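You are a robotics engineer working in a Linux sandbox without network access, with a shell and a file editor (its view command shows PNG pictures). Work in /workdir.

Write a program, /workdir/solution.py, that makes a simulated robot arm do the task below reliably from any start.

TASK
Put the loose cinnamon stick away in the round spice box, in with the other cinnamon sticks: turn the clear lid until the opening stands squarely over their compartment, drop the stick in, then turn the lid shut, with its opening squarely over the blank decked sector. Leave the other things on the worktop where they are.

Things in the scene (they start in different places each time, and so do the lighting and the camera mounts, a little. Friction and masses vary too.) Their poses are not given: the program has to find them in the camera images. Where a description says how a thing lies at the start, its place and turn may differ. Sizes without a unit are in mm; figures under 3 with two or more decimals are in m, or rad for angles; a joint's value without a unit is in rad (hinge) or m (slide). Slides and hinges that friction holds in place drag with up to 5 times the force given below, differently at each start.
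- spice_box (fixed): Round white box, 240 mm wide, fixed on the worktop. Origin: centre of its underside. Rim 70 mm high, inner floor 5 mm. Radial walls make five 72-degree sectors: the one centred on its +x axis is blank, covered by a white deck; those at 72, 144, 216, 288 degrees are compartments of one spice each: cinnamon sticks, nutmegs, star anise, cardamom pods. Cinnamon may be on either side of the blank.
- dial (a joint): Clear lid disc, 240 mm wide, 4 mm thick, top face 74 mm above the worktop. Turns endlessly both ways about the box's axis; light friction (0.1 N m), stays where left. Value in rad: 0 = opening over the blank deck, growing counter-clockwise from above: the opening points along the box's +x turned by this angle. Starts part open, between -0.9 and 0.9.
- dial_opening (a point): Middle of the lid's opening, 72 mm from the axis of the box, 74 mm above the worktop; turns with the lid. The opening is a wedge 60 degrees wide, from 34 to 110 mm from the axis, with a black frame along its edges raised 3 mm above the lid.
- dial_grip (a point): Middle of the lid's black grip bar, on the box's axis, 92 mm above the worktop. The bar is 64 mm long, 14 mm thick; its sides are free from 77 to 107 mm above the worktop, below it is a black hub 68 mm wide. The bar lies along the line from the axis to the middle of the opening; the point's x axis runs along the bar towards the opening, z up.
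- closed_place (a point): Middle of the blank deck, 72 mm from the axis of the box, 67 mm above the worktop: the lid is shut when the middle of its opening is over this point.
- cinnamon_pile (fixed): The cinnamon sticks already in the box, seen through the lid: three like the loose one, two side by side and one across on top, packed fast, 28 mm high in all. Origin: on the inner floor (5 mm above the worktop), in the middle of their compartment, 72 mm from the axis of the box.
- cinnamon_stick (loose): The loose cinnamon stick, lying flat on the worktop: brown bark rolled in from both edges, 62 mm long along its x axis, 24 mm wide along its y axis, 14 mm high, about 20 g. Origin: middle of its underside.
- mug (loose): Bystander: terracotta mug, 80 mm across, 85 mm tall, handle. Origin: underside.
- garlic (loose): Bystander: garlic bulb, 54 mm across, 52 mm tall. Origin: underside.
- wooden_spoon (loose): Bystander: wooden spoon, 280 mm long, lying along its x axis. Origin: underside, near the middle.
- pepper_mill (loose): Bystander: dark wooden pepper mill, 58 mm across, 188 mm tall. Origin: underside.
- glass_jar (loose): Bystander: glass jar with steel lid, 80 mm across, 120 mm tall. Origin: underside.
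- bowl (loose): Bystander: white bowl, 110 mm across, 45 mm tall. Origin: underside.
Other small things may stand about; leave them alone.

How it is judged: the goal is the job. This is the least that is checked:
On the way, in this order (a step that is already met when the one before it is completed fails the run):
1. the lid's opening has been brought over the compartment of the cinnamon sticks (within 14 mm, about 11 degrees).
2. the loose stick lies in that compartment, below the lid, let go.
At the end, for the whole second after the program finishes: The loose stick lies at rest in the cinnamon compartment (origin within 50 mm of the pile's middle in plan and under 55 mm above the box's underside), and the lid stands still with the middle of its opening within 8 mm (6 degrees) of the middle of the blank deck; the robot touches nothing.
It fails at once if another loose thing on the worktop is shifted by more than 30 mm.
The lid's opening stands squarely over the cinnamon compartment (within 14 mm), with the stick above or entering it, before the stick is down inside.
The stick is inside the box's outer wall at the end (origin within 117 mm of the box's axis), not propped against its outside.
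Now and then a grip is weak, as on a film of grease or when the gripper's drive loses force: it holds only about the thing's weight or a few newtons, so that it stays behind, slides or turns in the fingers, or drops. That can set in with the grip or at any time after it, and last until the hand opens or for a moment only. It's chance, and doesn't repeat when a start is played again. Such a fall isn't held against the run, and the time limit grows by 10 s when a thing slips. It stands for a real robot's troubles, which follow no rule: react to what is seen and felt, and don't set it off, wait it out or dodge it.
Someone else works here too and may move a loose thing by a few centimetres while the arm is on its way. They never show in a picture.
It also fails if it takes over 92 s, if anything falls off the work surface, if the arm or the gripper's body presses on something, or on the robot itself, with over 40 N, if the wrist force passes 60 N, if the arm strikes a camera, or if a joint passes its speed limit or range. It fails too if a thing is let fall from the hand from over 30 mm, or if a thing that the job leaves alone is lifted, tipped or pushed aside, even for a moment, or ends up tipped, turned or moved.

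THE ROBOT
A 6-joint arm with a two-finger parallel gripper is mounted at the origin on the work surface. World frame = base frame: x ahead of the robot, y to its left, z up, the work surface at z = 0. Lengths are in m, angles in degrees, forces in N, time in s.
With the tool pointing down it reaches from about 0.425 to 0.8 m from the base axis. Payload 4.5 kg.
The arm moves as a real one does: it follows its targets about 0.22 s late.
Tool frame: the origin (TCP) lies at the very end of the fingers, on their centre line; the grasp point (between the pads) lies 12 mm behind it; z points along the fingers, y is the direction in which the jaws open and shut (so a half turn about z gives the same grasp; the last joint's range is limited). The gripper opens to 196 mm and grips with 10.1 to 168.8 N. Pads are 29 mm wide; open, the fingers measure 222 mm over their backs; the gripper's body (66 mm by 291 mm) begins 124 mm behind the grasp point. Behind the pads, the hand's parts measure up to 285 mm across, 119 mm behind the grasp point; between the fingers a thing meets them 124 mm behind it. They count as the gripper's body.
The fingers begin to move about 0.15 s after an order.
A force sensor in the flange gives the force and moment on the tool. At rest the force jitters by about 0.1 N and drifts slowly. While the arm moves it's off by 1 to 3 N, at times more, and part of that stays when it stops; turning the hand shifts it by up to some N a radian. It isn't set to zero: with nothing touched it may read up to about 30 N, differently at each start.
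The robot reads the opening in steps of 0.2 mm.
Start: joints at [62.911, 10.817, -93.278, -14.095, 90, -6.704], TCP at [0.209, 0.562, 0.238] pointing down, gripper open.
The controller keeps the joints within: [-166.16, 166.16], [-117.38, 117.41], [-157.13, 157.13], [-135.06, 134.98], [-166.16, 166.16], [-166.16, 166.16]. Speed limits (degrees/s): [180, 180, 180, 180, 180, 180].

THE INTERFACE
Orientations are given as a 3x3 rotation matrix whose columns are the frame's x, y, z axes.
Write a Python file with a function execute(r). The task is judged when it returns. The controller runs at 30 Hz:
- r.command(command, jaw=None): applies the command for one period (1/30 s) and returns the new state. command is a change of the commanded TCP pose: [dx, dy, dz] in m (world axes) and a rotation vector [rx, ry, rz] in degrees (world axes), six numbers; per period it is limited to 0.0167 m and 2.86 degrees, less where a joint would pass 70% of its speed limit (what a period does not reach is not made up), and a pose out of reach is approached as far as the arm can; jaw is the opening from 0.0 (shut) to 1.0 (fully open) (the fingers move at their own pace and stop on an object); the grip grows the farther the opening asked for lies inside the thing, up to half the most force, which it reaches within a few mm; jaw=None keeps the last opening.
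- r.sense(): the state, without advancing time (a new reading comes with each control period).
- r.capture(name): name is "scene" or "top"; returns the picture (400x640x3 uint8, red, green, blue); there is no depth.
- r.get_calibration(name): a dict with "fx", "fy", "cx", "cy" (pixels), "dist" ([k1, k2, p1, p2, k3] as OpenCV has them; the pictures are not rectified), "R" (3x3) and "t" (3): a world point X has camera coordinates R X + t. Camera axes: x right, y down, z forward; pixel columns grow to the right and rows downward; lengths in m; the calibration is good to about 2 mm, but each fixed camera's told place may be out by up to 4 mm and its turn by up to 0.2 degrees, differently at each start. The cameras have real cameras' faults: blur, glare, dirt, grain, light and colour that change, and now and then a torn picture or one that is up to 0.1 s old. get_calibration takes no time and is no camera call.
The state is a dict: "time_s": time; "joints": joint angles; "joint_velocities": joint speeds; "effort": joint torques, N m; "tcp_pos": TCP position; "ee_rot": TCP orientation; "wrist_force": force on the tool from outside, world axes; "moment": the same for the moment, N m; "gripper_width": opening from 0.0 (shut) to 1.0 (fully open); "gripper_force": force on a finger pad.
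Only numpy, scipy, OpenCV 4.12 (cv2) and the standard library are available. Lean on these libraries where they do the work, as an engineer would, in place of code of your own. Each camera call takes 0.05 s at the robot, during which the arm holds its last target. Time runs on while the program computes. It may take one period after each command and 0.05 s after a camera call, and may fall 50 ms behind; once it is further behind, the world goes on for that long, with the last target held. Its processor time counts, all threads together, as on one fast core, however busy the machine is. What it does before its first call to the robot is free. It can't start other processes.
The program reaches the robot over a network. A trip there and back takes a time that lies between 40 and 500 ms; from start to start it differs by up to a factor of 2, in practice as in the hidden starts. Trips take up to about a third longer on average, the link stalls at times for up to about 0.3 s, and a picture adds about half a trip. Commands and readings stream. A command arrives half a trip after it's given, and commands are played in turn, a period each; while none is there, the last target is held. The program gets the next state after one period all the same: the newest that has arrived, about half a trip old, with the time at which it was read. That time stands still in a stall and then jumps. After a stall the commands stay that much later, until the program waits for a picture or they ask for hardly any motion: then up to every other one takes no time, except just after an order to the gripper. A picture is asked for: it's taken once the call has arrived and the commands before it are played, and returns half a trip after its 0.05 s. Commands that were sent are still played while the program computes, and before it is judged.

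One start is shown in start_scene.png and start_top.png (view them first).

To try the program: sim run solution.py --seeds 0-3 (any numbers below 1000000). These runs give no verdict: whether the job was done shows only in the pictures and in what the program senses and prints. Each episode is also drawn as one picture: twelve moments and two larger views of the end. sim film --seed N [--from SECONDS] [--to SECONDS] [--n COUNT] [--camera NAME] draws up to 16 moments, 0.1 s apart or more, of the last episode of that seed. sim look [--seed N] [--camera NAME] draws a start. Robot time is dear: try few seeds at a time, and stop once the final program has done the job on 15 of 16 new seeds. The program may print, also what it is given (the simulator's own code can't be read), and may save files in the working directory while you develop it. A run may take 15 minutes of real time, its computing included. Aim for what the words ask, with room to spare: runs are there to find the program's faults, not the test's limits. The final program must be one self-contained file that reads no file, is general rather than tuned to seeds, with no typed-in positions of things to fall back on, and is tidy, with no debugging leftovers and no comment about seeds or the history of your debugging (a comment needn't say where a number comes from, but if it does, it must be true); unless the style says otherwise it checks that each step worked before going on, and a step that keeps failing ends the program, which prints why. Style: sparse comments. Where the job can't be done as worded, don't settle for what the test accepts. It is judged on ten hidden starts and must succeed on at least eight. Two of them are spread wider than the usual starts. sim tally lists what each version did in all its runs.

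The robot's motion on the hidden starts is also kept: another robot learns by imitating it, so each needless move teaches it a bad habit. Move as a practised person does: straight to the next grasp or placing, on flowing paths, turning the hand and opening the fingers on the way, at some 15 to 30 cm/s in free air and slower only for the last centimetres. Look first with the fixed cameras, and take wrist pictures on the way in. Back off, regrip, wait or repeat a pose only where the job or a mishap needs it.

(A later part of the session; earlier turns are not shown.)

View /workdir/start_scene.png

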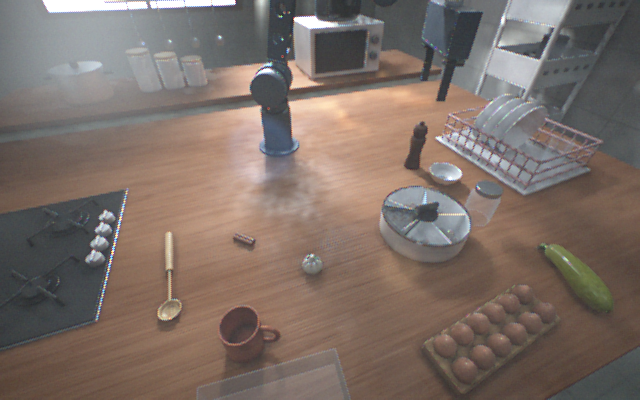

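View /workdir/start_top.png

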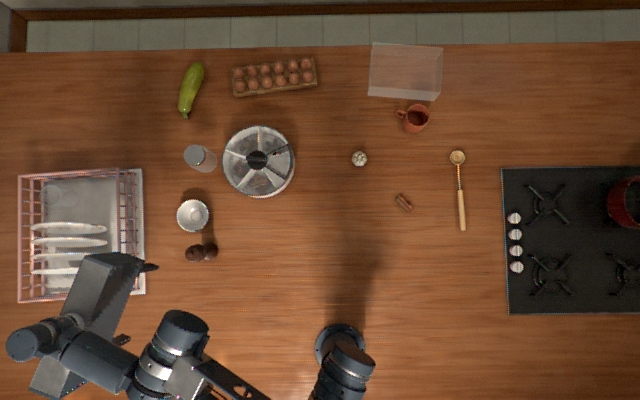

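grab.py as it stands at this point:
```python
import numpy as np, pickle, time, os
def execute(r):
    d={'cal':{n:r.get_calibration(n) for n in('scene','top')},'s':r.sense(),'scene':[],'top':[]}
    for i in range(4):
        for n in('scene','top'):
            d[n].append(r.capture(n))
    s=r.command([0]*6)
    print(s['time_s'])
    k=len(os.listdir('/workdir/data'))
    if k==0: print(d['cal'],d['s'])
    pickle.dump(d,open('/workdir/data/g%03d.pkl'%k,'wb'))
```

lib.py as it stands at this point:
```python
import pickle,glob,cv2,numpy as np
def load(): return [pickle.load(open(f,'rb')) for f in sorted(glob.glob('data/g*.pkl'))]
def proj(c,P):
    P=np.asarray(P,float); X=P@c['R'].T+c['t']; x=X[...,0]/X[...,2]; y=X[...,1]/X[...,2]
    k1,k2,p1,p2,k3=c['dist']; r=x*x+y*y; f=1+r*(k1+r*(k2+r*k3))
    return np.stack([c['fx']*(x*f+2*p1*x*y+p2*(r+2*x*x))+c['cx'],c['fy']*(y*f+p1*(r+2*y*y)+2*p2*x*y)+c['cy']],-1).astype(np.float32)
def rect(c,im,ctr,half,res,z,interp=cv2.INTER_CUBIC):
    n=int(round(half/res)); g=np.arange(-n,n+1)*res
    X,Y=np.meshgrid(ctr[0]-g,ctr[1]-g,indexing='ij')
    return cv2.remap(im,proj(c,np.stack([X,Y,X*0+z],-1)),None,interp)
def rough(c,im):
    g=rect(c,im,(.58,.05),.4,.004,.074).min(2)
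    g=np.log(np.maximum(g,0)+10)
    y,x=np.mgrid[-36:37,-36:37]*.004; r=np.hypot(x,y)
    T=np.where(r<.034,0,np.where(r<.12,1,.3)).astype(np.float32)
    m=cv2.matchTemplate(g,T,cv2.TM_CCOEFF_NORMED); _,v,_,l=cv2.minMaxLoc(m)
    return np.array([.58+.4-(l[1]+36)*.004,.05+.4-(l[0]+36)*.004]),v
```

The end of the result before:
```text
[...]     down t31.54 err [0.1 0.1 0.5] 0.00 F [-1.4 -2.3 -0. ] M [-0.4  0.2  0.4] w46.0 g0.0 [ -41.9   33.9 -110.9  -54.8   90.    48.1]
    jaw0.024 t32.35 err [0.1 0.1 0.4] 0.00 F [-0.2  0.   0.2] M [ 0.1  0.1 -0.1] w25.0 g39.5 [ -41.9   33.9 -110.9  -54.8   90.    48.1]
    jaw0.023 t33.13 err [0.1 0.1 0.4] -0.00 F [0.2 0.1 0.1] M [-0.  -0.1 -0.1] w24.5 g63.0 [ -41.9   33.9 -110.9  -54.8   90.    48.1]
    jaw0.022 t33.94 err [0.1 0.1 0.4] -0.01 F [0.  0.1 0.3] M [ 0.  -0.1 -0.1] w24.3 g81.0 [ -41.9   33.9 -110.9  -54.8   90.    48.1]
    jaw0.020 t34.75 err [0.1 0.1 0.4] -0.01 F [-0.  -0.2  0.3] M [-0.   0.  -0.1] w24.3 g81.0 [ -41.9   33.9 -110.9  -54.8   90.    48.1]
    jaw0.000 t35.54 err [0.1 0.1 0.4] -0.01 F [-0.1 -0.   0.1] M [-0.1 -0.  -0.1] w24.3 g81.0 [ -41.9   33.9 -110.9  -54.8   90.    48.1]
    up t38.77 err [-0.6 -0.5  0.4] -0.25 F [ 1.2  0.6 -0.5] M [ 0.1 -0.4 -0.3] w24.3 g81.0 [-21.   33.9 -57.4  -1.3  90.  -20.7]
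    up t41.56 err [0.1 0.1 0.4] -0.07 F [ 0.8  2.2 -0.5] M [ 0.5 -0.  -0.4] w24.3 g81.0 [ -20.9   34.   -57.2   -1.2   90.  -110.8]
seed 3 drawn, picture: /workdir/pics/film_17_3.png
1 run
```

```bash
cd /workdir; python3 - <<'E'
import pickle,cv2,numpy as np
log,p,tc,sc=pickle.load(open('exp1.pkl','rb'))
cv2.imwrite('z.png',cv2.resize(np.vstack([np.hstack([v[1],v[2]]) for v in p.values()])[...,::-1],None,fx=1.4,fy=1.4,interpolation=cv2.INTER_CUBIC))
for _,c,s in log:
    if 5.7<s['time_s']<8.4 or 25<s['time_s']<30: print('%.2f'%s['time_s'],(c[:3]*1e3).round(),(s['tcp_pos']*1e3).round(),'%.1f'%(s['gripper_width']*196),s['wrist_force'].round(1)) if int(s['time_s']*30)%4==0 else 0
E
```

View /workdir/z.png

```text
5.74 [568. 156.  83.] [568. 156.  83.] 40.1 [3.1 0.2 0.5]
5.89 [568. 156.  83.] [568. 156.  83.] 40.1 [3.1 0.2 0.3]
6.02 [568. 156.  83.] [568. 156.  83.] 40.1 [3.2 0.2 0.2]
6.28 [568. 156.  83.] [568. 156.  83.] 19.7 [3.3 0.1 0.3]
6.40 [568. 156.  83.] [568. 157.  83.] 18.2 [3.3 0.1 0.4]
6.42 [568. 156.  83.] [568. 157.  83.] 18.0 [3.2 0.  0.4]
6.55 [568. 156.  83.] [568. 157.  83.] 18.0 [3.2 0.  0.2]
6.82 [568. 156.  83.] [568. 157.  83.] 18.0 [3.2 0.  0.6]
7.07 [568. 156.  83.] [568. 157.  83.] 16.1 [3.  0.  0.6]
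7.20 [568. 156.  83.] [568. 157.  83.] 16.0 [3.1 0.2 0.5]
7.47 [568. 156.  83.] [568. 157.  83.] 16.0 [3.2 0.2 0.4]
7.60 [568. 156.  83.] [568. 157.  83.] 16.0 [3.1 0.1 0.6]
7.63 [568. 156.  83.] [568. 157.  83.] 16.0 [3.4 0.1 0.3]
8.00 [568. 156.  83.] [568. 157.  83.] 14.3 [ 4.8 -0.8 -0.4]
8.03 [568. 156.  83.] [568. 157.  83.] 14.3 [ 4.7 -1.  -0.4]
25.23 [568. 156.  83.] [567. 157.  83.] 39.9 [2.5 0.8 0.2]
25.47 [568. 156.  87.] [567. 157.  83.] 40.1 [2.6 0.7 0.4]
25.61 [568. 156. 103.] [567. 157.  83.] 44.9 [2.4 0.5 0.2]
25.87 [567. 149. 137.] [567. 157.  94.] 46.0 [ 2.3 -0.4 -1. ]
26.01 [564. 128. 140.] [568. 157. 112.] 46.0 [ 2.7  1.2 -1.2]
26.02 [563. 122. 140.] [568. 157. 114.] 46.0 [ 2.6  1.4 -0.9]
26.27 [557.  78. 140.] [566. 139. 137.] 46.0 [3.6 2.2 1.8]
26.29 [557.  72. 140.] [566. 137. 138.] 46.0 [3.9 1.8 0.8]
26.42 [554.  47. 140.] [563. 117. 140.] 46.0 [ 4.6  0.9 -0.7]
26.55 [550.  22. 140.] [560.  93. 141.] 46.0 [2.5 0.3 0.7]
26.67 [547.  -3. 140.] [557.  71. 141.] 46.0 [3.5 0.2 0.5]
26.80 [545. -22. 140.] [554.  46. 141.] 46.0 [ 4.7  0.5 -0.1]
26.83 [544. -28. 140.] [553.  40. 141.] 46.0 [4.1 0.7 1.4]
26.96 [541. -53. 140.] [550.  17. 141.] 46.0 [ 3.9 -0.4 -0.8]
27.07 [538. -72. 140.] [548.  -4. 141.] 46.0 [ 3.5 -1.2 -0.8]
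27.09 [538. -78. 140.] [547.  -8. 141.] 46.0 [ 3.7 -0.7 -0.8]
27.20 [535. -97. 140.] [545. -29. 141.] 46.0 [ 2.1 -0.7 -1.1]
27.23 [ 534. -103.  140.] [544. -35. 141.] 46.0 [ 3.4  0.5 -0.9]
27.34 [ 532. -122.  140.] [541. -55. 141.] 46.0 [ 2.7 -0.1  0.4]
27.49 [ 528. -153.  140.] [537. -83. 141.] 46.0 [ 3.7 -1.6 -0.7]
27.61 [ 526. -172.  140.] [ 535. -105.  142.] 46.0 [ 6.5 -1.5 -1. ]
27.76 [ 522. -203.  140.] [ 531. -133.  142.] 46.0 [ 2.6 -2.4  0.8]
27.87 [ 519. -222.  140.] [ 529. -153.  142.] 46.0 [ 3.3 -1.1 -0.4]
28.03 [ 515. -253.  140.] [ 525. -185.  142.] 46.0 [ 2.8 -1.3 -0.9]
28.40 [ 507. -322.  140.] [ 516. -253.  142.] 46.0 [ 3.4 -2.1  0.8]
28.43 [ 506. -328.  140.] [ 516. -258.  142.] 46.0 [ 4.  -1.5  1.7]
28.69 [ 502. -357.  123.] [ 509. -308.  142.] 46.0 [ 1.6 -1.3 -0.1]
28.82 [ 502. -357.  106.] [ 506. -331.  141.] 46.0 [ 1.5 -2.8  0.8]
29.07 [ 502. -357.  100.] [ 504. -354.  123.] 46.0 [ 2.1 -3.5  0.3]
29.60 [ 502. -357.  100.] [ 502. -357.  101.] 46.0 [ 2.  -2.   0.3]
29.63 [ 502. -357.  100.] [ 502. -357.  101.] 46.0 [ 2.2 -1.8  0.4]
29.74 [ 502. -357.   99.] [ 502. -357.  101.] 46.0 [ 2.2 -1.9  0.5]
29.88 [ 502. -357.   85.] [ 502. -357.  100.] 46.0 [ 2.1 -1.9  0.7]
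```

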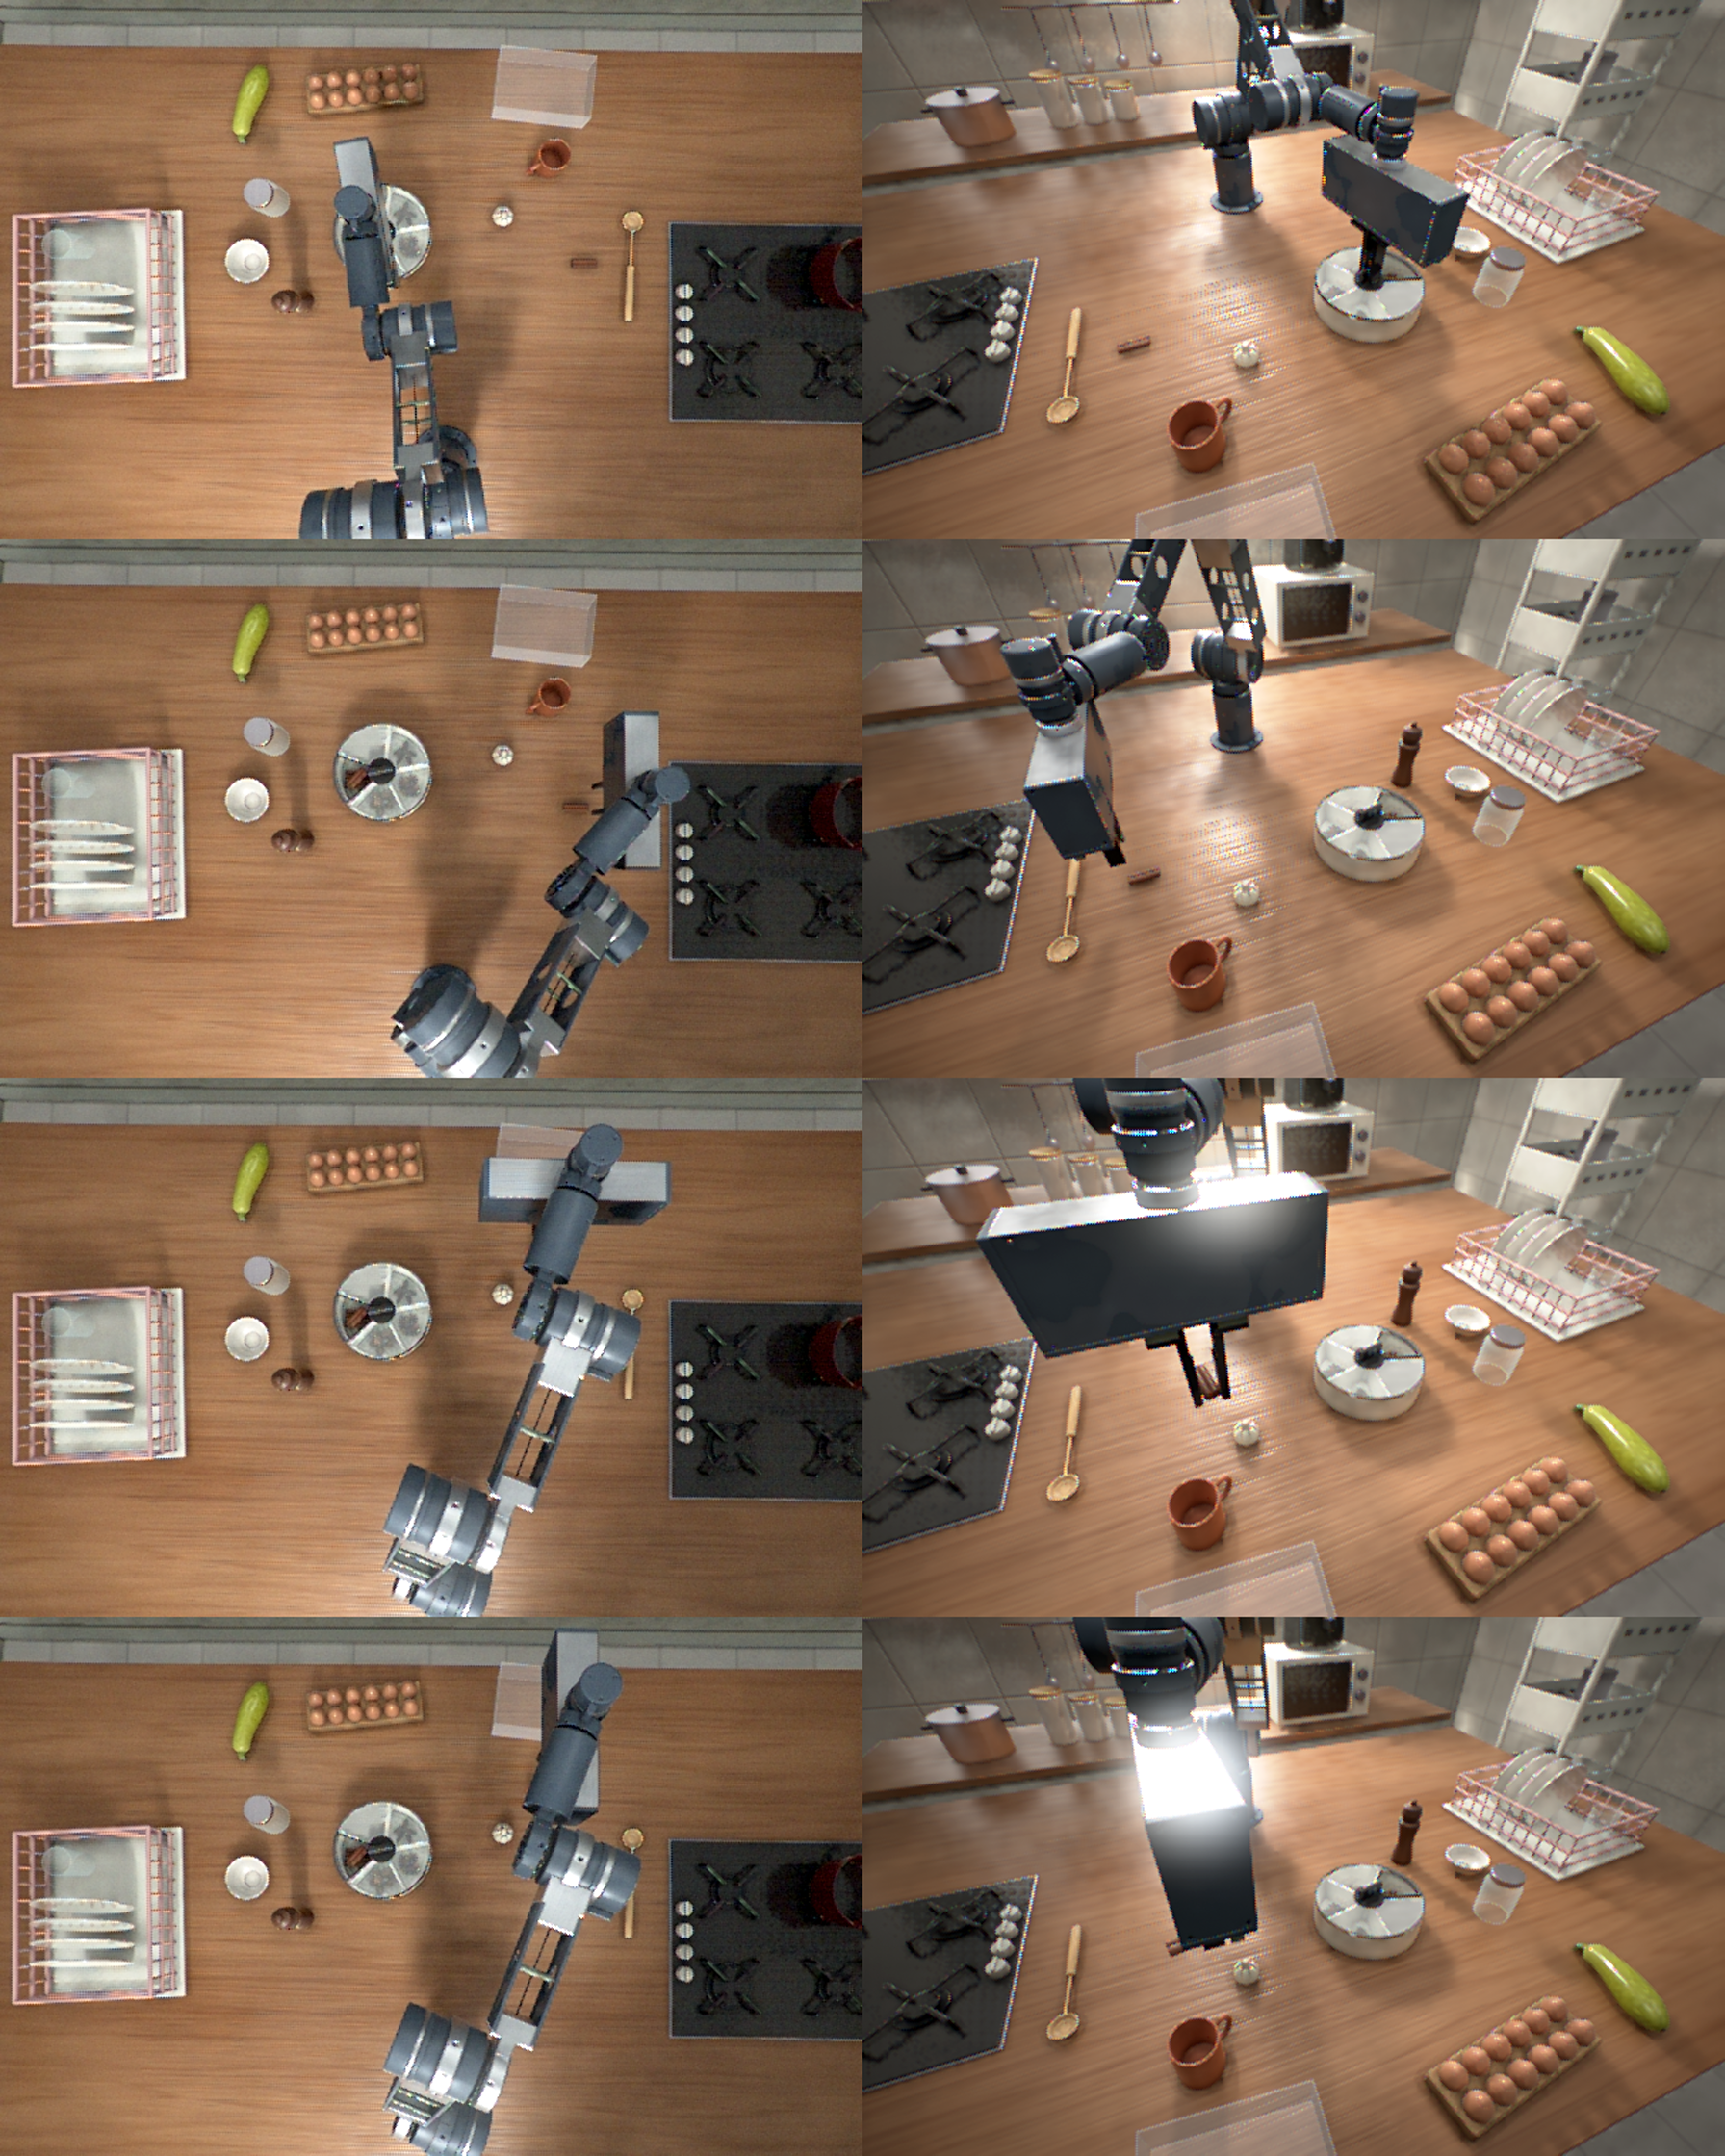

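```bash
cd /workdir; sed -i 's/range(4)/range(3)/' grab.py; sim run grab.py --seeds 16-39 | tail -1
cat > solution.py <<'E'
"""Put the loose cinnamon stick into the spice box and turn the lid shut.

Lengths are in m and angles in degrees. A hand pose is [x, y, z, yaw], tool pointing down.
"""
from collections import deque
from dataclasses import dataclass

import cv2
import numpy as np
from scipy.ndimage import gaussian_filter1d
from scipy.optimize import least_squares

BOX_R, HUB_R, POCKET_R = 0.120, 0.034, 0.072
WALL_Z, LID_Z, FRAME_Z, PILE_Z = 0.070, 0.074, 0.077, 0.033
SECTOR, LID_START_RANGE = 72.0, 52.0
BAR_L, BAR_W = 0.064, 0.014
STICK_L, STICK_W = 0.062, 0.024

DT = 1 / 30
JAW_MAX, PAD_W, FINGER_T = 0.196, 0.029, 0.013
BODY_HALF = np.array([0.033, 0.146])
REACH = (0.425, 0.80)
WRIST_OFFSET, WRIST_RANGE = 0.07, 158.0
FAST, MEDIUM, SLOW, YAW_SPEED = 0.28, 0.16, 0.07, 75.0
BAR_GRIP_Z, HOVER_Z, CARRY_Z, HIGH_Z = 0.083, 0.115, 0.130, 0.215
TIP_GAP, DROP_GAP = 0.003, 0.004
BAR_JAW, PICK_JAW = 0.036, 0.041
TRIES = 4

ANGLES = np.arange(0.0, 360.0, 0.5)


class Failure(Exception):
    pass


def unit(deg):
    a = np.radians(deg)
    return np.stack([np.cos(a), np.sin(a)], -1)


def heading(v):
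    return np.degrees(np.arctan2(v[..., 1], v[..., 0]))


def norm(v):
    return np.linalg.norm(v, axis=-1)


def wrap(deg, period=360.0):
    return (deg + period / 2) % period - period / 2


def grid(centre, half, step, deg=0.0):
    counts = np.round(np.broadcast_to(half, 2) / step)
    u, v = np.meshgrid(*(np.arange(-n, n + 1) * step for n in counts), indexing="ij")
    return np.asarray(centre) + u[..., None] * unit(deg) + v[..., None] * unit(deg + 90)


def peak(score):
    return np.unravel_index(score.argmax(), score.shape)


# ---------------------------------------------------------------- pictures

class View:
    """A fixed camera's picture, sampled at world points."""

    def __init__(self, r, name, frames=1):
        self.cal = r.get_calibration(name)
        self.eye = -self.cal["R"].T @ self.cal["t"]
        shots = [r.capture(name) for _ in range(frames)]
        self.rgb = np.float32(shots[0] if frames == 1 else np.median(shots, 0))
        self.smooth = cv2.GaussianBlur(self.rgb, (0, 0), 0.8)
        self.grey = self.rgb @ np.float32([0.25, 0.5, 0.25])

    def sample(self, image, xy, z):
        c = self.cal
        p = xy @ c["R"][:, :2].T + z * c["R"][:, 2] + c["t"]
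        x, y = p[..., 0] / p[..., 2], p[..., 1] / p[..., 2]
        k1, k2, p1, p2, k3 = c["dist"]
        q = x * x + y * y
        f = 1 + q * (k1 + q * (k2 + q * k3))
        u = c["fx"] * (x * f + 2 * p1 * x * y + p2 * (q + 2 * x * x)) + c["cx"]
        v = c["fy"] * (y * f + p1 * (q + 2 * y * y) + 2 * p2 * x * y) + c["cy"]
        return cv2.remap(image, np.float32(u), np.float32(v), cv2.INTER_LINEAR,
                         borderMode=cv2.BORDER_REPLICATE)


def correlate(image, pattern, floor):
    """Normalised correlation that fades where the image's contrast is below floor."""
    pattern = np.float32((pattern - pattern.mean()) / (pattern.std() * pattern.size))
    h, w = pattern.shape
    mean, square = (cv2.blur(im, (w, h))[h // 2:-(h // 2), w // 2:-(w // 2)]
                    for im in (image, image * image))
    spread = np.sqrt(np.maximum(square - mean * mean, 0) + floor ** 2)
    return cv2.matchTemplate(image, pattern, cv2.TM_CCORR) / spread


# ---------------------------------------------------------------- the box

@dataclass
class Box:
    axis: np.ndarray
    in_top: np.ndarray      # the axis as each camera has it
    in_scene: np.ndarray
    lid: float              # world directions from the axis
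    blank: float
    cinnamon: float
    margin: float           # lead of the chosen layout over the next best
    axis_felt: bool = False


def rough_box(top):
    xy = grid((0.55, 0.0), (0.45, 0.70), 0.005)
    whiteness = np.log(top.sample(top.smooth, xy, LID_Z).min(2) + 10)
    radius = norm(grid((0, 0), 0.145, 0.005))
    pattern = np.select([radius < HUB_R, radius < BOX_R], [0.0, 1.0], 0.3)
    i, j = peak(correlate(whiteness, pattern, 0.05))
    return xy[i + len(radius) // 2, j + len(radius) // 2]


def fit_circle(view, centre, radius, z, order, reaches):
    """Fit a dark-to-bright edge (order 1) or a dark line (order 2); gives centre and inlier share."""
    rays = unit(np.arange(0, 360, 4.0))
    for reach in reaches:
        radii = radius + np.arange(-reach - 0.006, reach + 0.0061, 0.0005)
        profile = view.sample(view.grey, centre + rays[:, None] * radii[:, None], z)
        profile = gaussian_filter1d(profile, 1.0, axis=0, mode="wrap")
        response = gaussian_filter1d(profile, 2 + order, axis=1, order=order)
        points = centre + rays * radii[12:-12][response[:, 12:-12].argmax(1), None]
        fit = least_squares(lambda p: norm(points - p[:2]) - p[2], [*centre, radius],
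                            loss="cauchy", f_scale=0.0007)
        centre = fit.x[:2]
    return centre, np.mean(np.abs(fit.fun) < 0.0015)


def spokes(view, centre, z, inner):
    """Log brightness along each radial line, and 5 mm to either side of it."""
    line = centre + unit(ANGLES)[:, None] * np.arange(inner, 0.107, 0.003)[:, None]
    across = unit(ANGLES + 90)[:, None]
    return [np.log(view.sample(view.grey, line + across * d, z) + 15) for d in (-0.005, 0, 0.005)]


def wall_score(view, centre):
    a, b, c = spokes(view, centre, WALL_Z, 0.046)
    ridge = np.clip(b - 0.75 * np.maximum(a, c) - 0.25 * np.minimum(a, c), -0.03, 0.12).mean(1)
    return gaussian_filter1d(ridge.reshape(5, -1).mean(0), 1.5, mode="wrap")


def lid_score(view, centre):
    """Evidence, per direction, for the frame's two dark edges with the darker opening between."""
    a, b, c = spokes(view, centre, FRAME_Z - 0.001, 0.052)
    edge = np.searchsorted(ANGLES, 30.5)
    right = np.roll(np.clip(0.7 * a + 0.3 * c - b, -0.1, 0.3).mean(1), edge)
    left = np.roll(np.clip(0.3 * a + 0.7 * c - b, -0.1, 0.3).mean(1), -edge)
    return gaussian_filter1d(right + left + 2 * np.minimum(right, left), 1.5, mode="wrap")


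def sector_redness(top, centre, directions, lid):
    ring = centre + unit(ANGLES[::4])[:, None] * np.arange(0.045, 0.11, 0.003)[:, None]
    colours = top.sample(top.smooth, ring, LID_Z).reshape(-1, 3)
    level = colours.sum(1)
    low, high = np.percentile(level, [55, 85])
    white = colours[(level >= low) & (level <= high)].mean(0)
    disc = grid((0, 0), 0.026, 0.002)
    xy = centre + POCKET_R * unit(directions)[:, None] + disc[norm(disc) < 0.026]
    z = PILE_Z - 0.007
    colours = top.sample(top.smooth, xy, z) / white
    through = xy + (top.eye[:2] - xy) * (LID_Z - z) / top.eye[2]
    unveiled = np.abs(wrap(heading(through - centre) - lid)) < 30
    return np.mean((colours[..., 0] - colours[..., 1]) * np.where(unveiled, 0.5, 1.0), 1)


def find_box(top, scene):
    in_top, hub_fit = fit_circle(top, rough_box(top), HUB_R, FRAME_Z, 1, (0.008, 0.004))
    if hub_fit < 0.45:
        return None
    in_scene, rim_fit = fit_circle(scene, in_top, BOX_R, LID_Z, 2, (0.014, 0.008, 0.004))
    if rim_fit < 0.35 or norm(in_scene - in_top) > 0.016:
        in_scene = in_top
    # The oblique camera is less sure along its line of sight than across it.
    sight = unit(heading(in_top - scene.eye[:2]))
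    gap = in_scene - in_top
    axis = in_top + 0.5 * gap - 0.22 * sight * (gap @ sight)

    lid = ANGLES[np.argmax(lid_score(top, in_top) + lid_score(scene, in_scene))]
    wall = ANGLES[np.argmax(wall_score(top, in_top) + wall_score(scene, in_scene))]
    sectors = wall + SECTOR * (np.arange(5) + 0.5)
    red = sector_redness(top, in_top, sectors, lid)
    layouts = sorted(((red[(k + side) % 5] - abs(red[k]), sectors[k], side)
                      for k in range(5) for side in (-1, 1)
                      if abs(wrap(sectors[k] - lid)) < LID_START_RANGE + 5), reverse=True)
    score, blank, side = layouts[0]
    return Box(axis, in_top, in_scene, lid, blank, blank + side * SECTOR, score - layouts[1][0])


def tall_thing_under_body(top, scene, xy, yaw):
    """Whether a dark column such as the pepper mill stands below the gripper's body."""
    feet = grid(xy, BODY_HALF + 0.025, 0.006, yaw)
    shades = []
    for view in (top, scene):
        ground = np.median(view.sample(view.grey, grid(xy, 0.3, 0.01), 0.0))
        column = [view.sample(view.grey, feet, z) for z in np.arange(0.03, 0.17, 0.01)]
        shades.append(np.percentile(column, 75, axis=0) / ground)
    return np.maximum(*shades).min() < 0.65


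# ---------------------------------------------------------------- the stick

@dataclass
class Stick:
    xy: np.ndarray          # as the top camera has it
    yaw: float
    floor: float            # height of what it lies on
    score: float


def stick_shape(xy, blur):
    inside = np.array([STICK_L, STICK_W]) / 2 - np.abs(xy)
    return np.prod(0.5 + 0.5 * np.tanh(inside / blur), axis=-1)


def rolls_shape(xy):
    """Two bright rolls between a dark groove and dark edges."""
    along = 0.5 + 0.5 * np.tanh((0.028 - np.abs(xy[..., 0])) / 0.003)
    across = np.interp(np.abs(xy[..., 1]), [0, 0.0055, 0.0115, 0.017], [-0.8, 1, -0.8, 0])
    return cv2.GaussianBlur(along * across, (0, 0), 1)


TURNS = np.arange(0, 180, 15)
COARSE = [stick_shape(0.93 * grid((0, 0), 0.048, 0.004, -t), 0.004) for t in TURNS]
FINE_BODY = stick_shape(grid((0, 0), (0.045, 0.027), 0.001), 0.003)
FINE_ROLLS = rolls_shape(grid((0, 0), (0.045, 0.027), 0.001))
STICK_SEEN = 0.42


def coarse_matches(view, centre, half, floor):
    """Match of a dark reddish bar for each of TURNS, on a 4 mm grid."""
    image = view.sample(view.smooth, grid(centre, np.add(half, 0.048), 0.004), floor + 0.008)
    ground = np.float32(cv2.medianBlur(np.uint8(image), 29))
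    tone = np.clip(np.log((image + 10) / (ground + 10)) @ np.float32([1, -2, 0]), -0.05, 0.4)
    return np.array([correlate(tone, pattern, 0.05) for pattern in COARSE])


def fit_stick(top, xy, yaw, floor):
    z = floor + 0.011
    ground = np.median(top.sample(top.rgb, grid(xy, 0.06, 0.004), z), (0, 1))
    fits = []
    for turn in yaw + np.arange(-15.0, 16.0, 3.0):
        points = grid(xy, (0.057, 0.042), 0.001, turn)
        image = np.log((top.sample(top.rgb, points, z) + 10) / (ground + 10))
        grey = cv2.GaussianBlur(image @ np.float32([0.3, 0.5, 0.2]), (0, 0), 1, sigmaY=2.5)
        hue = cv2.GaussianBlur(image @ np.float32([1, -1.4, 0.4]), (0, 0), 2.5)
        detail = grey - cv2.GaussianBlur(grey, (0, 0), 3.5)
        score = (0.20 * correlate(np.clip(-grey, -0.03, 0.25), FINE_BODY, 0.04)
                 + 0.35 * correlate(np.clip(hue, -0.02, 0.13), FINE_BODY, 0.015)
                 + 0.45 * correlate(np.clip(detail, -0.08, 0.08), FINE_ROLLS, 0.01))
        i, j = peak(score)
        middle = points[i + FINE_BODY.shape[0] // 2, j + FINE_BODY.shape[1] // 2]
        fits.append(Stick(middle, turn, floor, score[i, j]))
    return max(fits, key=lambda fit: fit.score)


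def find_stick(top, box, centre, half, count, floor=0.0, scene=None):
    """The best of count candidates around centre, on the worktop or on the lid."""
    xy = grid(centre, half, 0.004)
    match = coarse_matches(top, centre, half, floor)
    if scene is not None:
        second = coarse_matches(scene, centre + box.in_scene - box.in_top, half, floor)
        match += 0.4 * np.array([cv2.dilate(m, np.ones((3, 3))) for m in second])
    offset = xy - box.in_top
    if floor > 0:
        over_opening = np.abs(wrap(heading(offset) - box.lid)) < 22
        allowed = (norm(offset) < BOX_R) & (norm(offset) > HUB_R) & ~over_opening
    else:
        allowed = (norm(offset) > BOX_R) & (norm(xy) > REACH[0] - 0.05) & (norm(xy) < REACH[1] + 0.02)
    best = np.float32(match.max(0) * allowed)
    peaks = np.argwhere((best == cv2.dilate(best, np.ones((9, 9)))) & (best > 0))
    peaks = peaks[np.argsort(-best[tuple(peaks.T)])[:count]]
    fits = [fit_stick(top, xy[i, j], TURNS[match[:, i, j].argmax()], floor) for i, j in peaks]
    return max((fit for fit in fits if fit.score > STICK_SEEN), key=lambda fit: fit.score, default=None)
E
cat > ev.py <<'E'
from lib import load
from solution import *
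import time
np.set_printoptions(precision=2,suppress=True,linewidth=220)
class R:
    def __init__(s,d): s.d=d;s.k=0
    def get_calibration(s,n): return s.d['cal'][n]
    def capture(s,n): s.k+=1; return s.d[n][s.k%len(s.d[n])]
if __name__=='__main__':
  A=[];B=[]
  for i,d in enumerate(load()):
    r=R(d);t=time.process_time();T,S=View(r,'top',3),View(r,'scene',2)
    b=find_box(T,S)
    s=find_stick(T,b,np.array([.55,0]),(.3,.6),10,scene=S)
    t=time.process_time()-t
    S1=View(r,'scene',1)
    ls=[ANGLES[lid_score(v,c).argmax()] for v,c in((T,b.in_top),(S1,b.in_scene))]
    ws=[ANGLES[wall_score(v,c).argmax()] for v,c in((T,b.in_top),(S,b.in_scene))]
    sc=coarse_matches(S,s.xy+b.in_scene-b.in_top,.012,0).max() if s else 0
    print(i,'%.2f'%t,b.axis,(b.in_scene-b.in_top)*1e3,'lid',wrap(np.array(ls)-b.lid),'wall',wrap(np.array(ws)+36-b.blank,72),'dial',wrap(b.lid-b.blank),'margin %.3f'%b.margin,s and (s.xy,round(float(s.score),2)),'sc %.2f'%sc,tall_thing_under_body(T,S,b.axis+.072*unit(b.cinnamon),b.cinnamon))
    im=T.sample(T.rgb,grid(b.in_top,.125,.001,b.cinnamon+90),.074);im=np.uint8(np.clip(im/np.percentile(im,98)*240,0,255))[...,::-1].copy()
    for a,col in((b.blank,(255,0,0)),(b.lid,(0,255,0))):
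        p=125+118*unit(a-b.cinnamon-90);cv2.circle(im,(int(p[1]),int(p[0])),4,col,-1)
    cv2.putText(im,str(i),(2,18),0,.6,(0,255,0),2)
    st=T.sample(T.rgb,grid(s.xy,(.025,.0625),.0005,s.yaw-90),.011) if s else np.ones((101,251,3))
    st=np.clip(st/np.median(st[...,0])*190,0,255)[...,::-1].astype(np.uint8).copy()
    for sx in(-1,1):
        for sy in(-1,1): cv2.circle(st,(125+sx*62,50+sy*24),2,(0,255,0),-1)
    A.append(np.vstack([im,st]))
  cv2.imwrite('z.png',np.vstack([np.hstack(A[i:i+8]) for i in range(0,40,8)]))
E
OMP_NUM_THREADS=1 python3 ev.py
```

View /workdir/z.png

```text
24 run
0 0.40 [0.6  0.03] [-0.54 -1.37] lid [-0.5  0. ] wall [ 0.  -0.5] dial -39.5 margin 0.048 (array([ 0.5 , -0.17]), 0.55) sc 0.69 False
1 0.39 [0.59 0.25] [-3.97  3.21] lid [93.  0.] wall [0.  0.5] dial 48.5 margin 0.077 (array([ 0.48, -0.19]), 0.74) sc 0.82 False
2 0.41 [0.56 0.11] [-3.51  0.71] lid [-0.5  0.5] wall [ 0. -1.] dial 1.5 margin 0.108 (array([ 0.61, -0.24]), 0.58) sc 0.71 False
3 0.40 [0.57 0.16] [ 2.33 -0.56] lid [0.  0.5] wall [ 0.5 -0.5] dial 47.0 margin 0.101 (array([ 0.5 , -0.36]), 0.68) sc 0.80 False
4 0.39 [0.5 0.1] [ 7.65 -5.9 ] lid [0. 0.] wall [ 0.5 -0.5] dial -22.5 margin 0.050 (array([ 0.58, -0.1 ]), 0.59) sc 0.80 False
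5 0.40 [0.63 0.18] [ 2.19 -0.6 ] lid [-0.5  0.5] wall [0. 0.] dial -22.5 margin 0.105 (array([ 0.48, -0.25]), 0.72) sc 0.83 False
6 0.41 [0.54 0.09] [-0.57 -1.28] lid [ 0.5 -1. ] wall [ 0.  -0.5] dial -38.0 margin 0.075 (array([ 0.54, -0.35]), 0.6) sc 0.80 False
7 0.39 [0.58 0.23] [3.79 1.61] lid [0. 0.] wall [0.5 0. ] dial -35.0 margin 0.074 (array([ 0.59, -0.34]), 0.76) sc 0.84 False
8 0.38 [0.5  0.19] [5.65 0.57] lid [ 0.  -3.5] wall [ 1.  29.5] dial -34.0 margin 0.056 (array([ 0.38, -0.26]), 0.55) sc 0.83 False
9 0.37 [0.6  0.14] [-4.6  -1.72] lid [ 0.  -0.5] wall [0.5 0. ] dial 28.5 margin 0.037 (array([ 0.44, -0.26]), 0.52) sc 0.82 False
10 0.39 [0.58 0.04] [6.16 0.89] lid [ 0.  -0.5] wall [-0.5  0. ] dial 37.5 margin 0.090 (array([ 0.46, -0.13]), 0.74) sc 0.73 False
11 0.39 [0.62 0.21] [ 7.54 -8.67] lid [ 0.  -0.5] wall [ 0.5 -0.5] dial 46.5 margin 0.037 (array([ 0.61, -0.09]), 0.59) sc 0.80 False
12 0.39 [0.56 0.14] [ 4.95 -5.03] lid [  -0.5 -119.5] wall [0.5 0. ] dial -29.5 margin 0.055 (array([ 0.46, -0.35]), 0.66) sc 0.78 False
13 0.39 [0.57 0.14] [-0.04 -1.69] lid [-1. 34.] wall [-0.5  0.5] dial 41.0 margin 0.079 (array([ 0.44, -0.16]), 0.49) sc 0.76 False
14 0.40 [0.57 0.17] [-2.17 -5.8 ] lid [ 0.5 -0.5] wall [0. 0.] dial 28.5 margin 0.086 (array([ 0.58, -0.26]), 0.64) sc 0.34 False
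15 0.39 [0.62 0.26] [ 2.69 -1.55] lid [-1.  1.] wall [0. 0.] dial 43.5 margin 0.124 (array([ 0.58, -0.1 ]), 0.57) sc 0.80 False
16 0.38 [0.43 0.23] [-5.66  0.03] lid [-1.   0.5] wall [0.  0.5] dial -42.5 margin 0.074 (array([ 0.57, -0.35]), 0.73) sc 0.75 False
17 0.38 [0.59 0.21] [ 5.95 -0.37] lid [127.   0.] wall [-0.5  0. ] dial 16.0 margin 0.100 (array([ 0.64, -0.21]), 0.66) sc 0.65 False
18 0.38 [ 0.52 -0.03] [ 9.95 -3.01] lid [0.5 0. ] wall [0. 0.] dial -4.0 margin 0.082 (array([ 0.38, -0.32]), 0.68) sc 0.87 False
19 0.39 [0.48 0.12] [11.96  2.39] lid [0.  0.5] wall [0. 0.] dial -21.0 margin 0.135 None sc 0.00 False
20 0.36 [0.54 0.1 ] [ 2.86 -0.06] lid [ 0.5 -0.5] wall [ 0.5 -1. ] dial 11.0 margin 0.078 (array([ 0.4, -0.2]), 0.75) sc 0.84 False
21 0.35 [0.6 0.2] [-4.33 -3.14] lid [0. 1.] wall [0.5 0. ] dial 16.5 margin 0.077 (array([ 0.4 , -0.35]), 0.72) sc 0.18 False
22 0.37 [0.53 0.08] [2.06 1.39] lid [0.5 0. ] wall [-0.5  0.5] dial -33.0 margin 0.076 (array([ 0.43, -0.23]), 0.65) sc 0.69 False
23 0.39 [0.55 0.27] [-0.34  3.6 ] lid [-0.5  1.5] wall [ 0.5 -2.5] dial 18.0 margin 0.044 (array([ 0.53, -0.25]), 0.7) sc 0.84 False
24 0.39 [0.57 0.07] [ 7.09 -4.51] lid [0.5 0. ] wall [ 0.5 -1. ] dial -8.0 margin 0.083 (array([ 0.61, -0.33]), 0.73) sc 0.57 False
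25 0.38 [ 0.61 -0.02] [ 6.89 -4.79] lid [ 0.  -0.5] wall [0. 0.] dial -37.0 margin 0.070 (array([ 0.42, -0.27]), 0.74) sc 0.61 False
26 0.40 [0.55 0.18] [ 7.4  -2.44] lid [0.  0.5] wall [-0.5  1. ] dial 41.5 margin 0.106 (array([ 0.55, -0.2 ]), 0.72) sc 0.78 False
27 0.38 [0.58 0.23] [0.61 2.98] lid [ 0.5 -0.5] wall [  0.5 -24. ] dial 40.0 margin 0.048 None sc 0.00 False
28 0.39 [0.46 0.14] [ 1.5  -0.48] lid [-1.   1.5] wall [ 0.  -5.5] dial -19.0 margin 0.075 (array([ 0.62, -0.19]), 0.74) sc 0.17 False
29 0.37 [0.51 0.21] [1.92 2.97] lid [-1.  1.] wall [ 0.5 -1.5] dial -15.0 margin 0.063 (array([ 0.58, -0.26]), 0.72) sc 0.81 False
30 0.38 [0.59 0.25] [10.82  0.97] lid [ 3.  -0.5] wall [0. 0.] dial 7.5 margin 0.080 (array([ 0.44, -0.18]), 0.74) sc 0.67 False
31 0.39 [0.64 0.11] [-2.83 -3.95] lid [0. 0.] wall [ 0.  -0.5] dial 1.0 margin 0.084 (array([ 0.55, -0.25]), 0.44) sc 0.78 False
32 0.39 [0.46 0.12] [-3.3  -3.24] lid [ 0.5 -0.5] wall [ 0.5 -0.5] dial 41.5 margin 0.073 (array([ 0.52, -0.31]), 0.69) sc 0.78 True
33 0.38 [0.54 0.17] [ 1.8  -0.63] lid [0. 0.] wall [0. 0.] dial -43.0 margin 0.081 (array([ 0.53, -0.2 ]), 0.74) sc 0.67 False
34 0.37 [0.62 0.19] [-0.65  2.22] lid [0.5 0. ] wall [-1.5  0. ] dial -20.5 margin 0.062 (array([ 0.48, -0.27]), 0.74) sc 0.64 False
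35 0.38 [0.61 0.13] [ 3.39 -5.74] lid [-34.  -1.] wall [0. 0.] dial -36.0 margin 0.103 (array([ 0.41, -0.17]), 0.73) sc 0.79 False
36 0.38 [0.47 0.06] [6.   2.36] lid [ 0.  -0.5] wall [ 0.  -0.5] dial 13.5 margin 0.089 (array([ 0.35, -0.35]), 0.71) sc 0.79 False
37 0.40 [0.61 0.16] [ 5.19 -2.76] lid [  0.  -62.5] wall [0.  0.5] dial 2.5 margin 0.013 (array([ 0.47, -0.25]), 0.53) sc 0.83 False
38 0.40 [0.44 0.17] [-3.08 -5.54] lid [ 1.  -1.5] wall [-0.5  0. ] dial 11.0 margin 0.102 (array([ 0.47, -0.4 ]), 0.71) sc 0.56 False
39 0.41 [0.5  0.26] [2.32 5.9 ] lid [-118.     0.5] wall [0. 0.] dial -23.0 margin 0.037 (array([ 0.42, -0.34]), 0.73) sc 0.87 False
```

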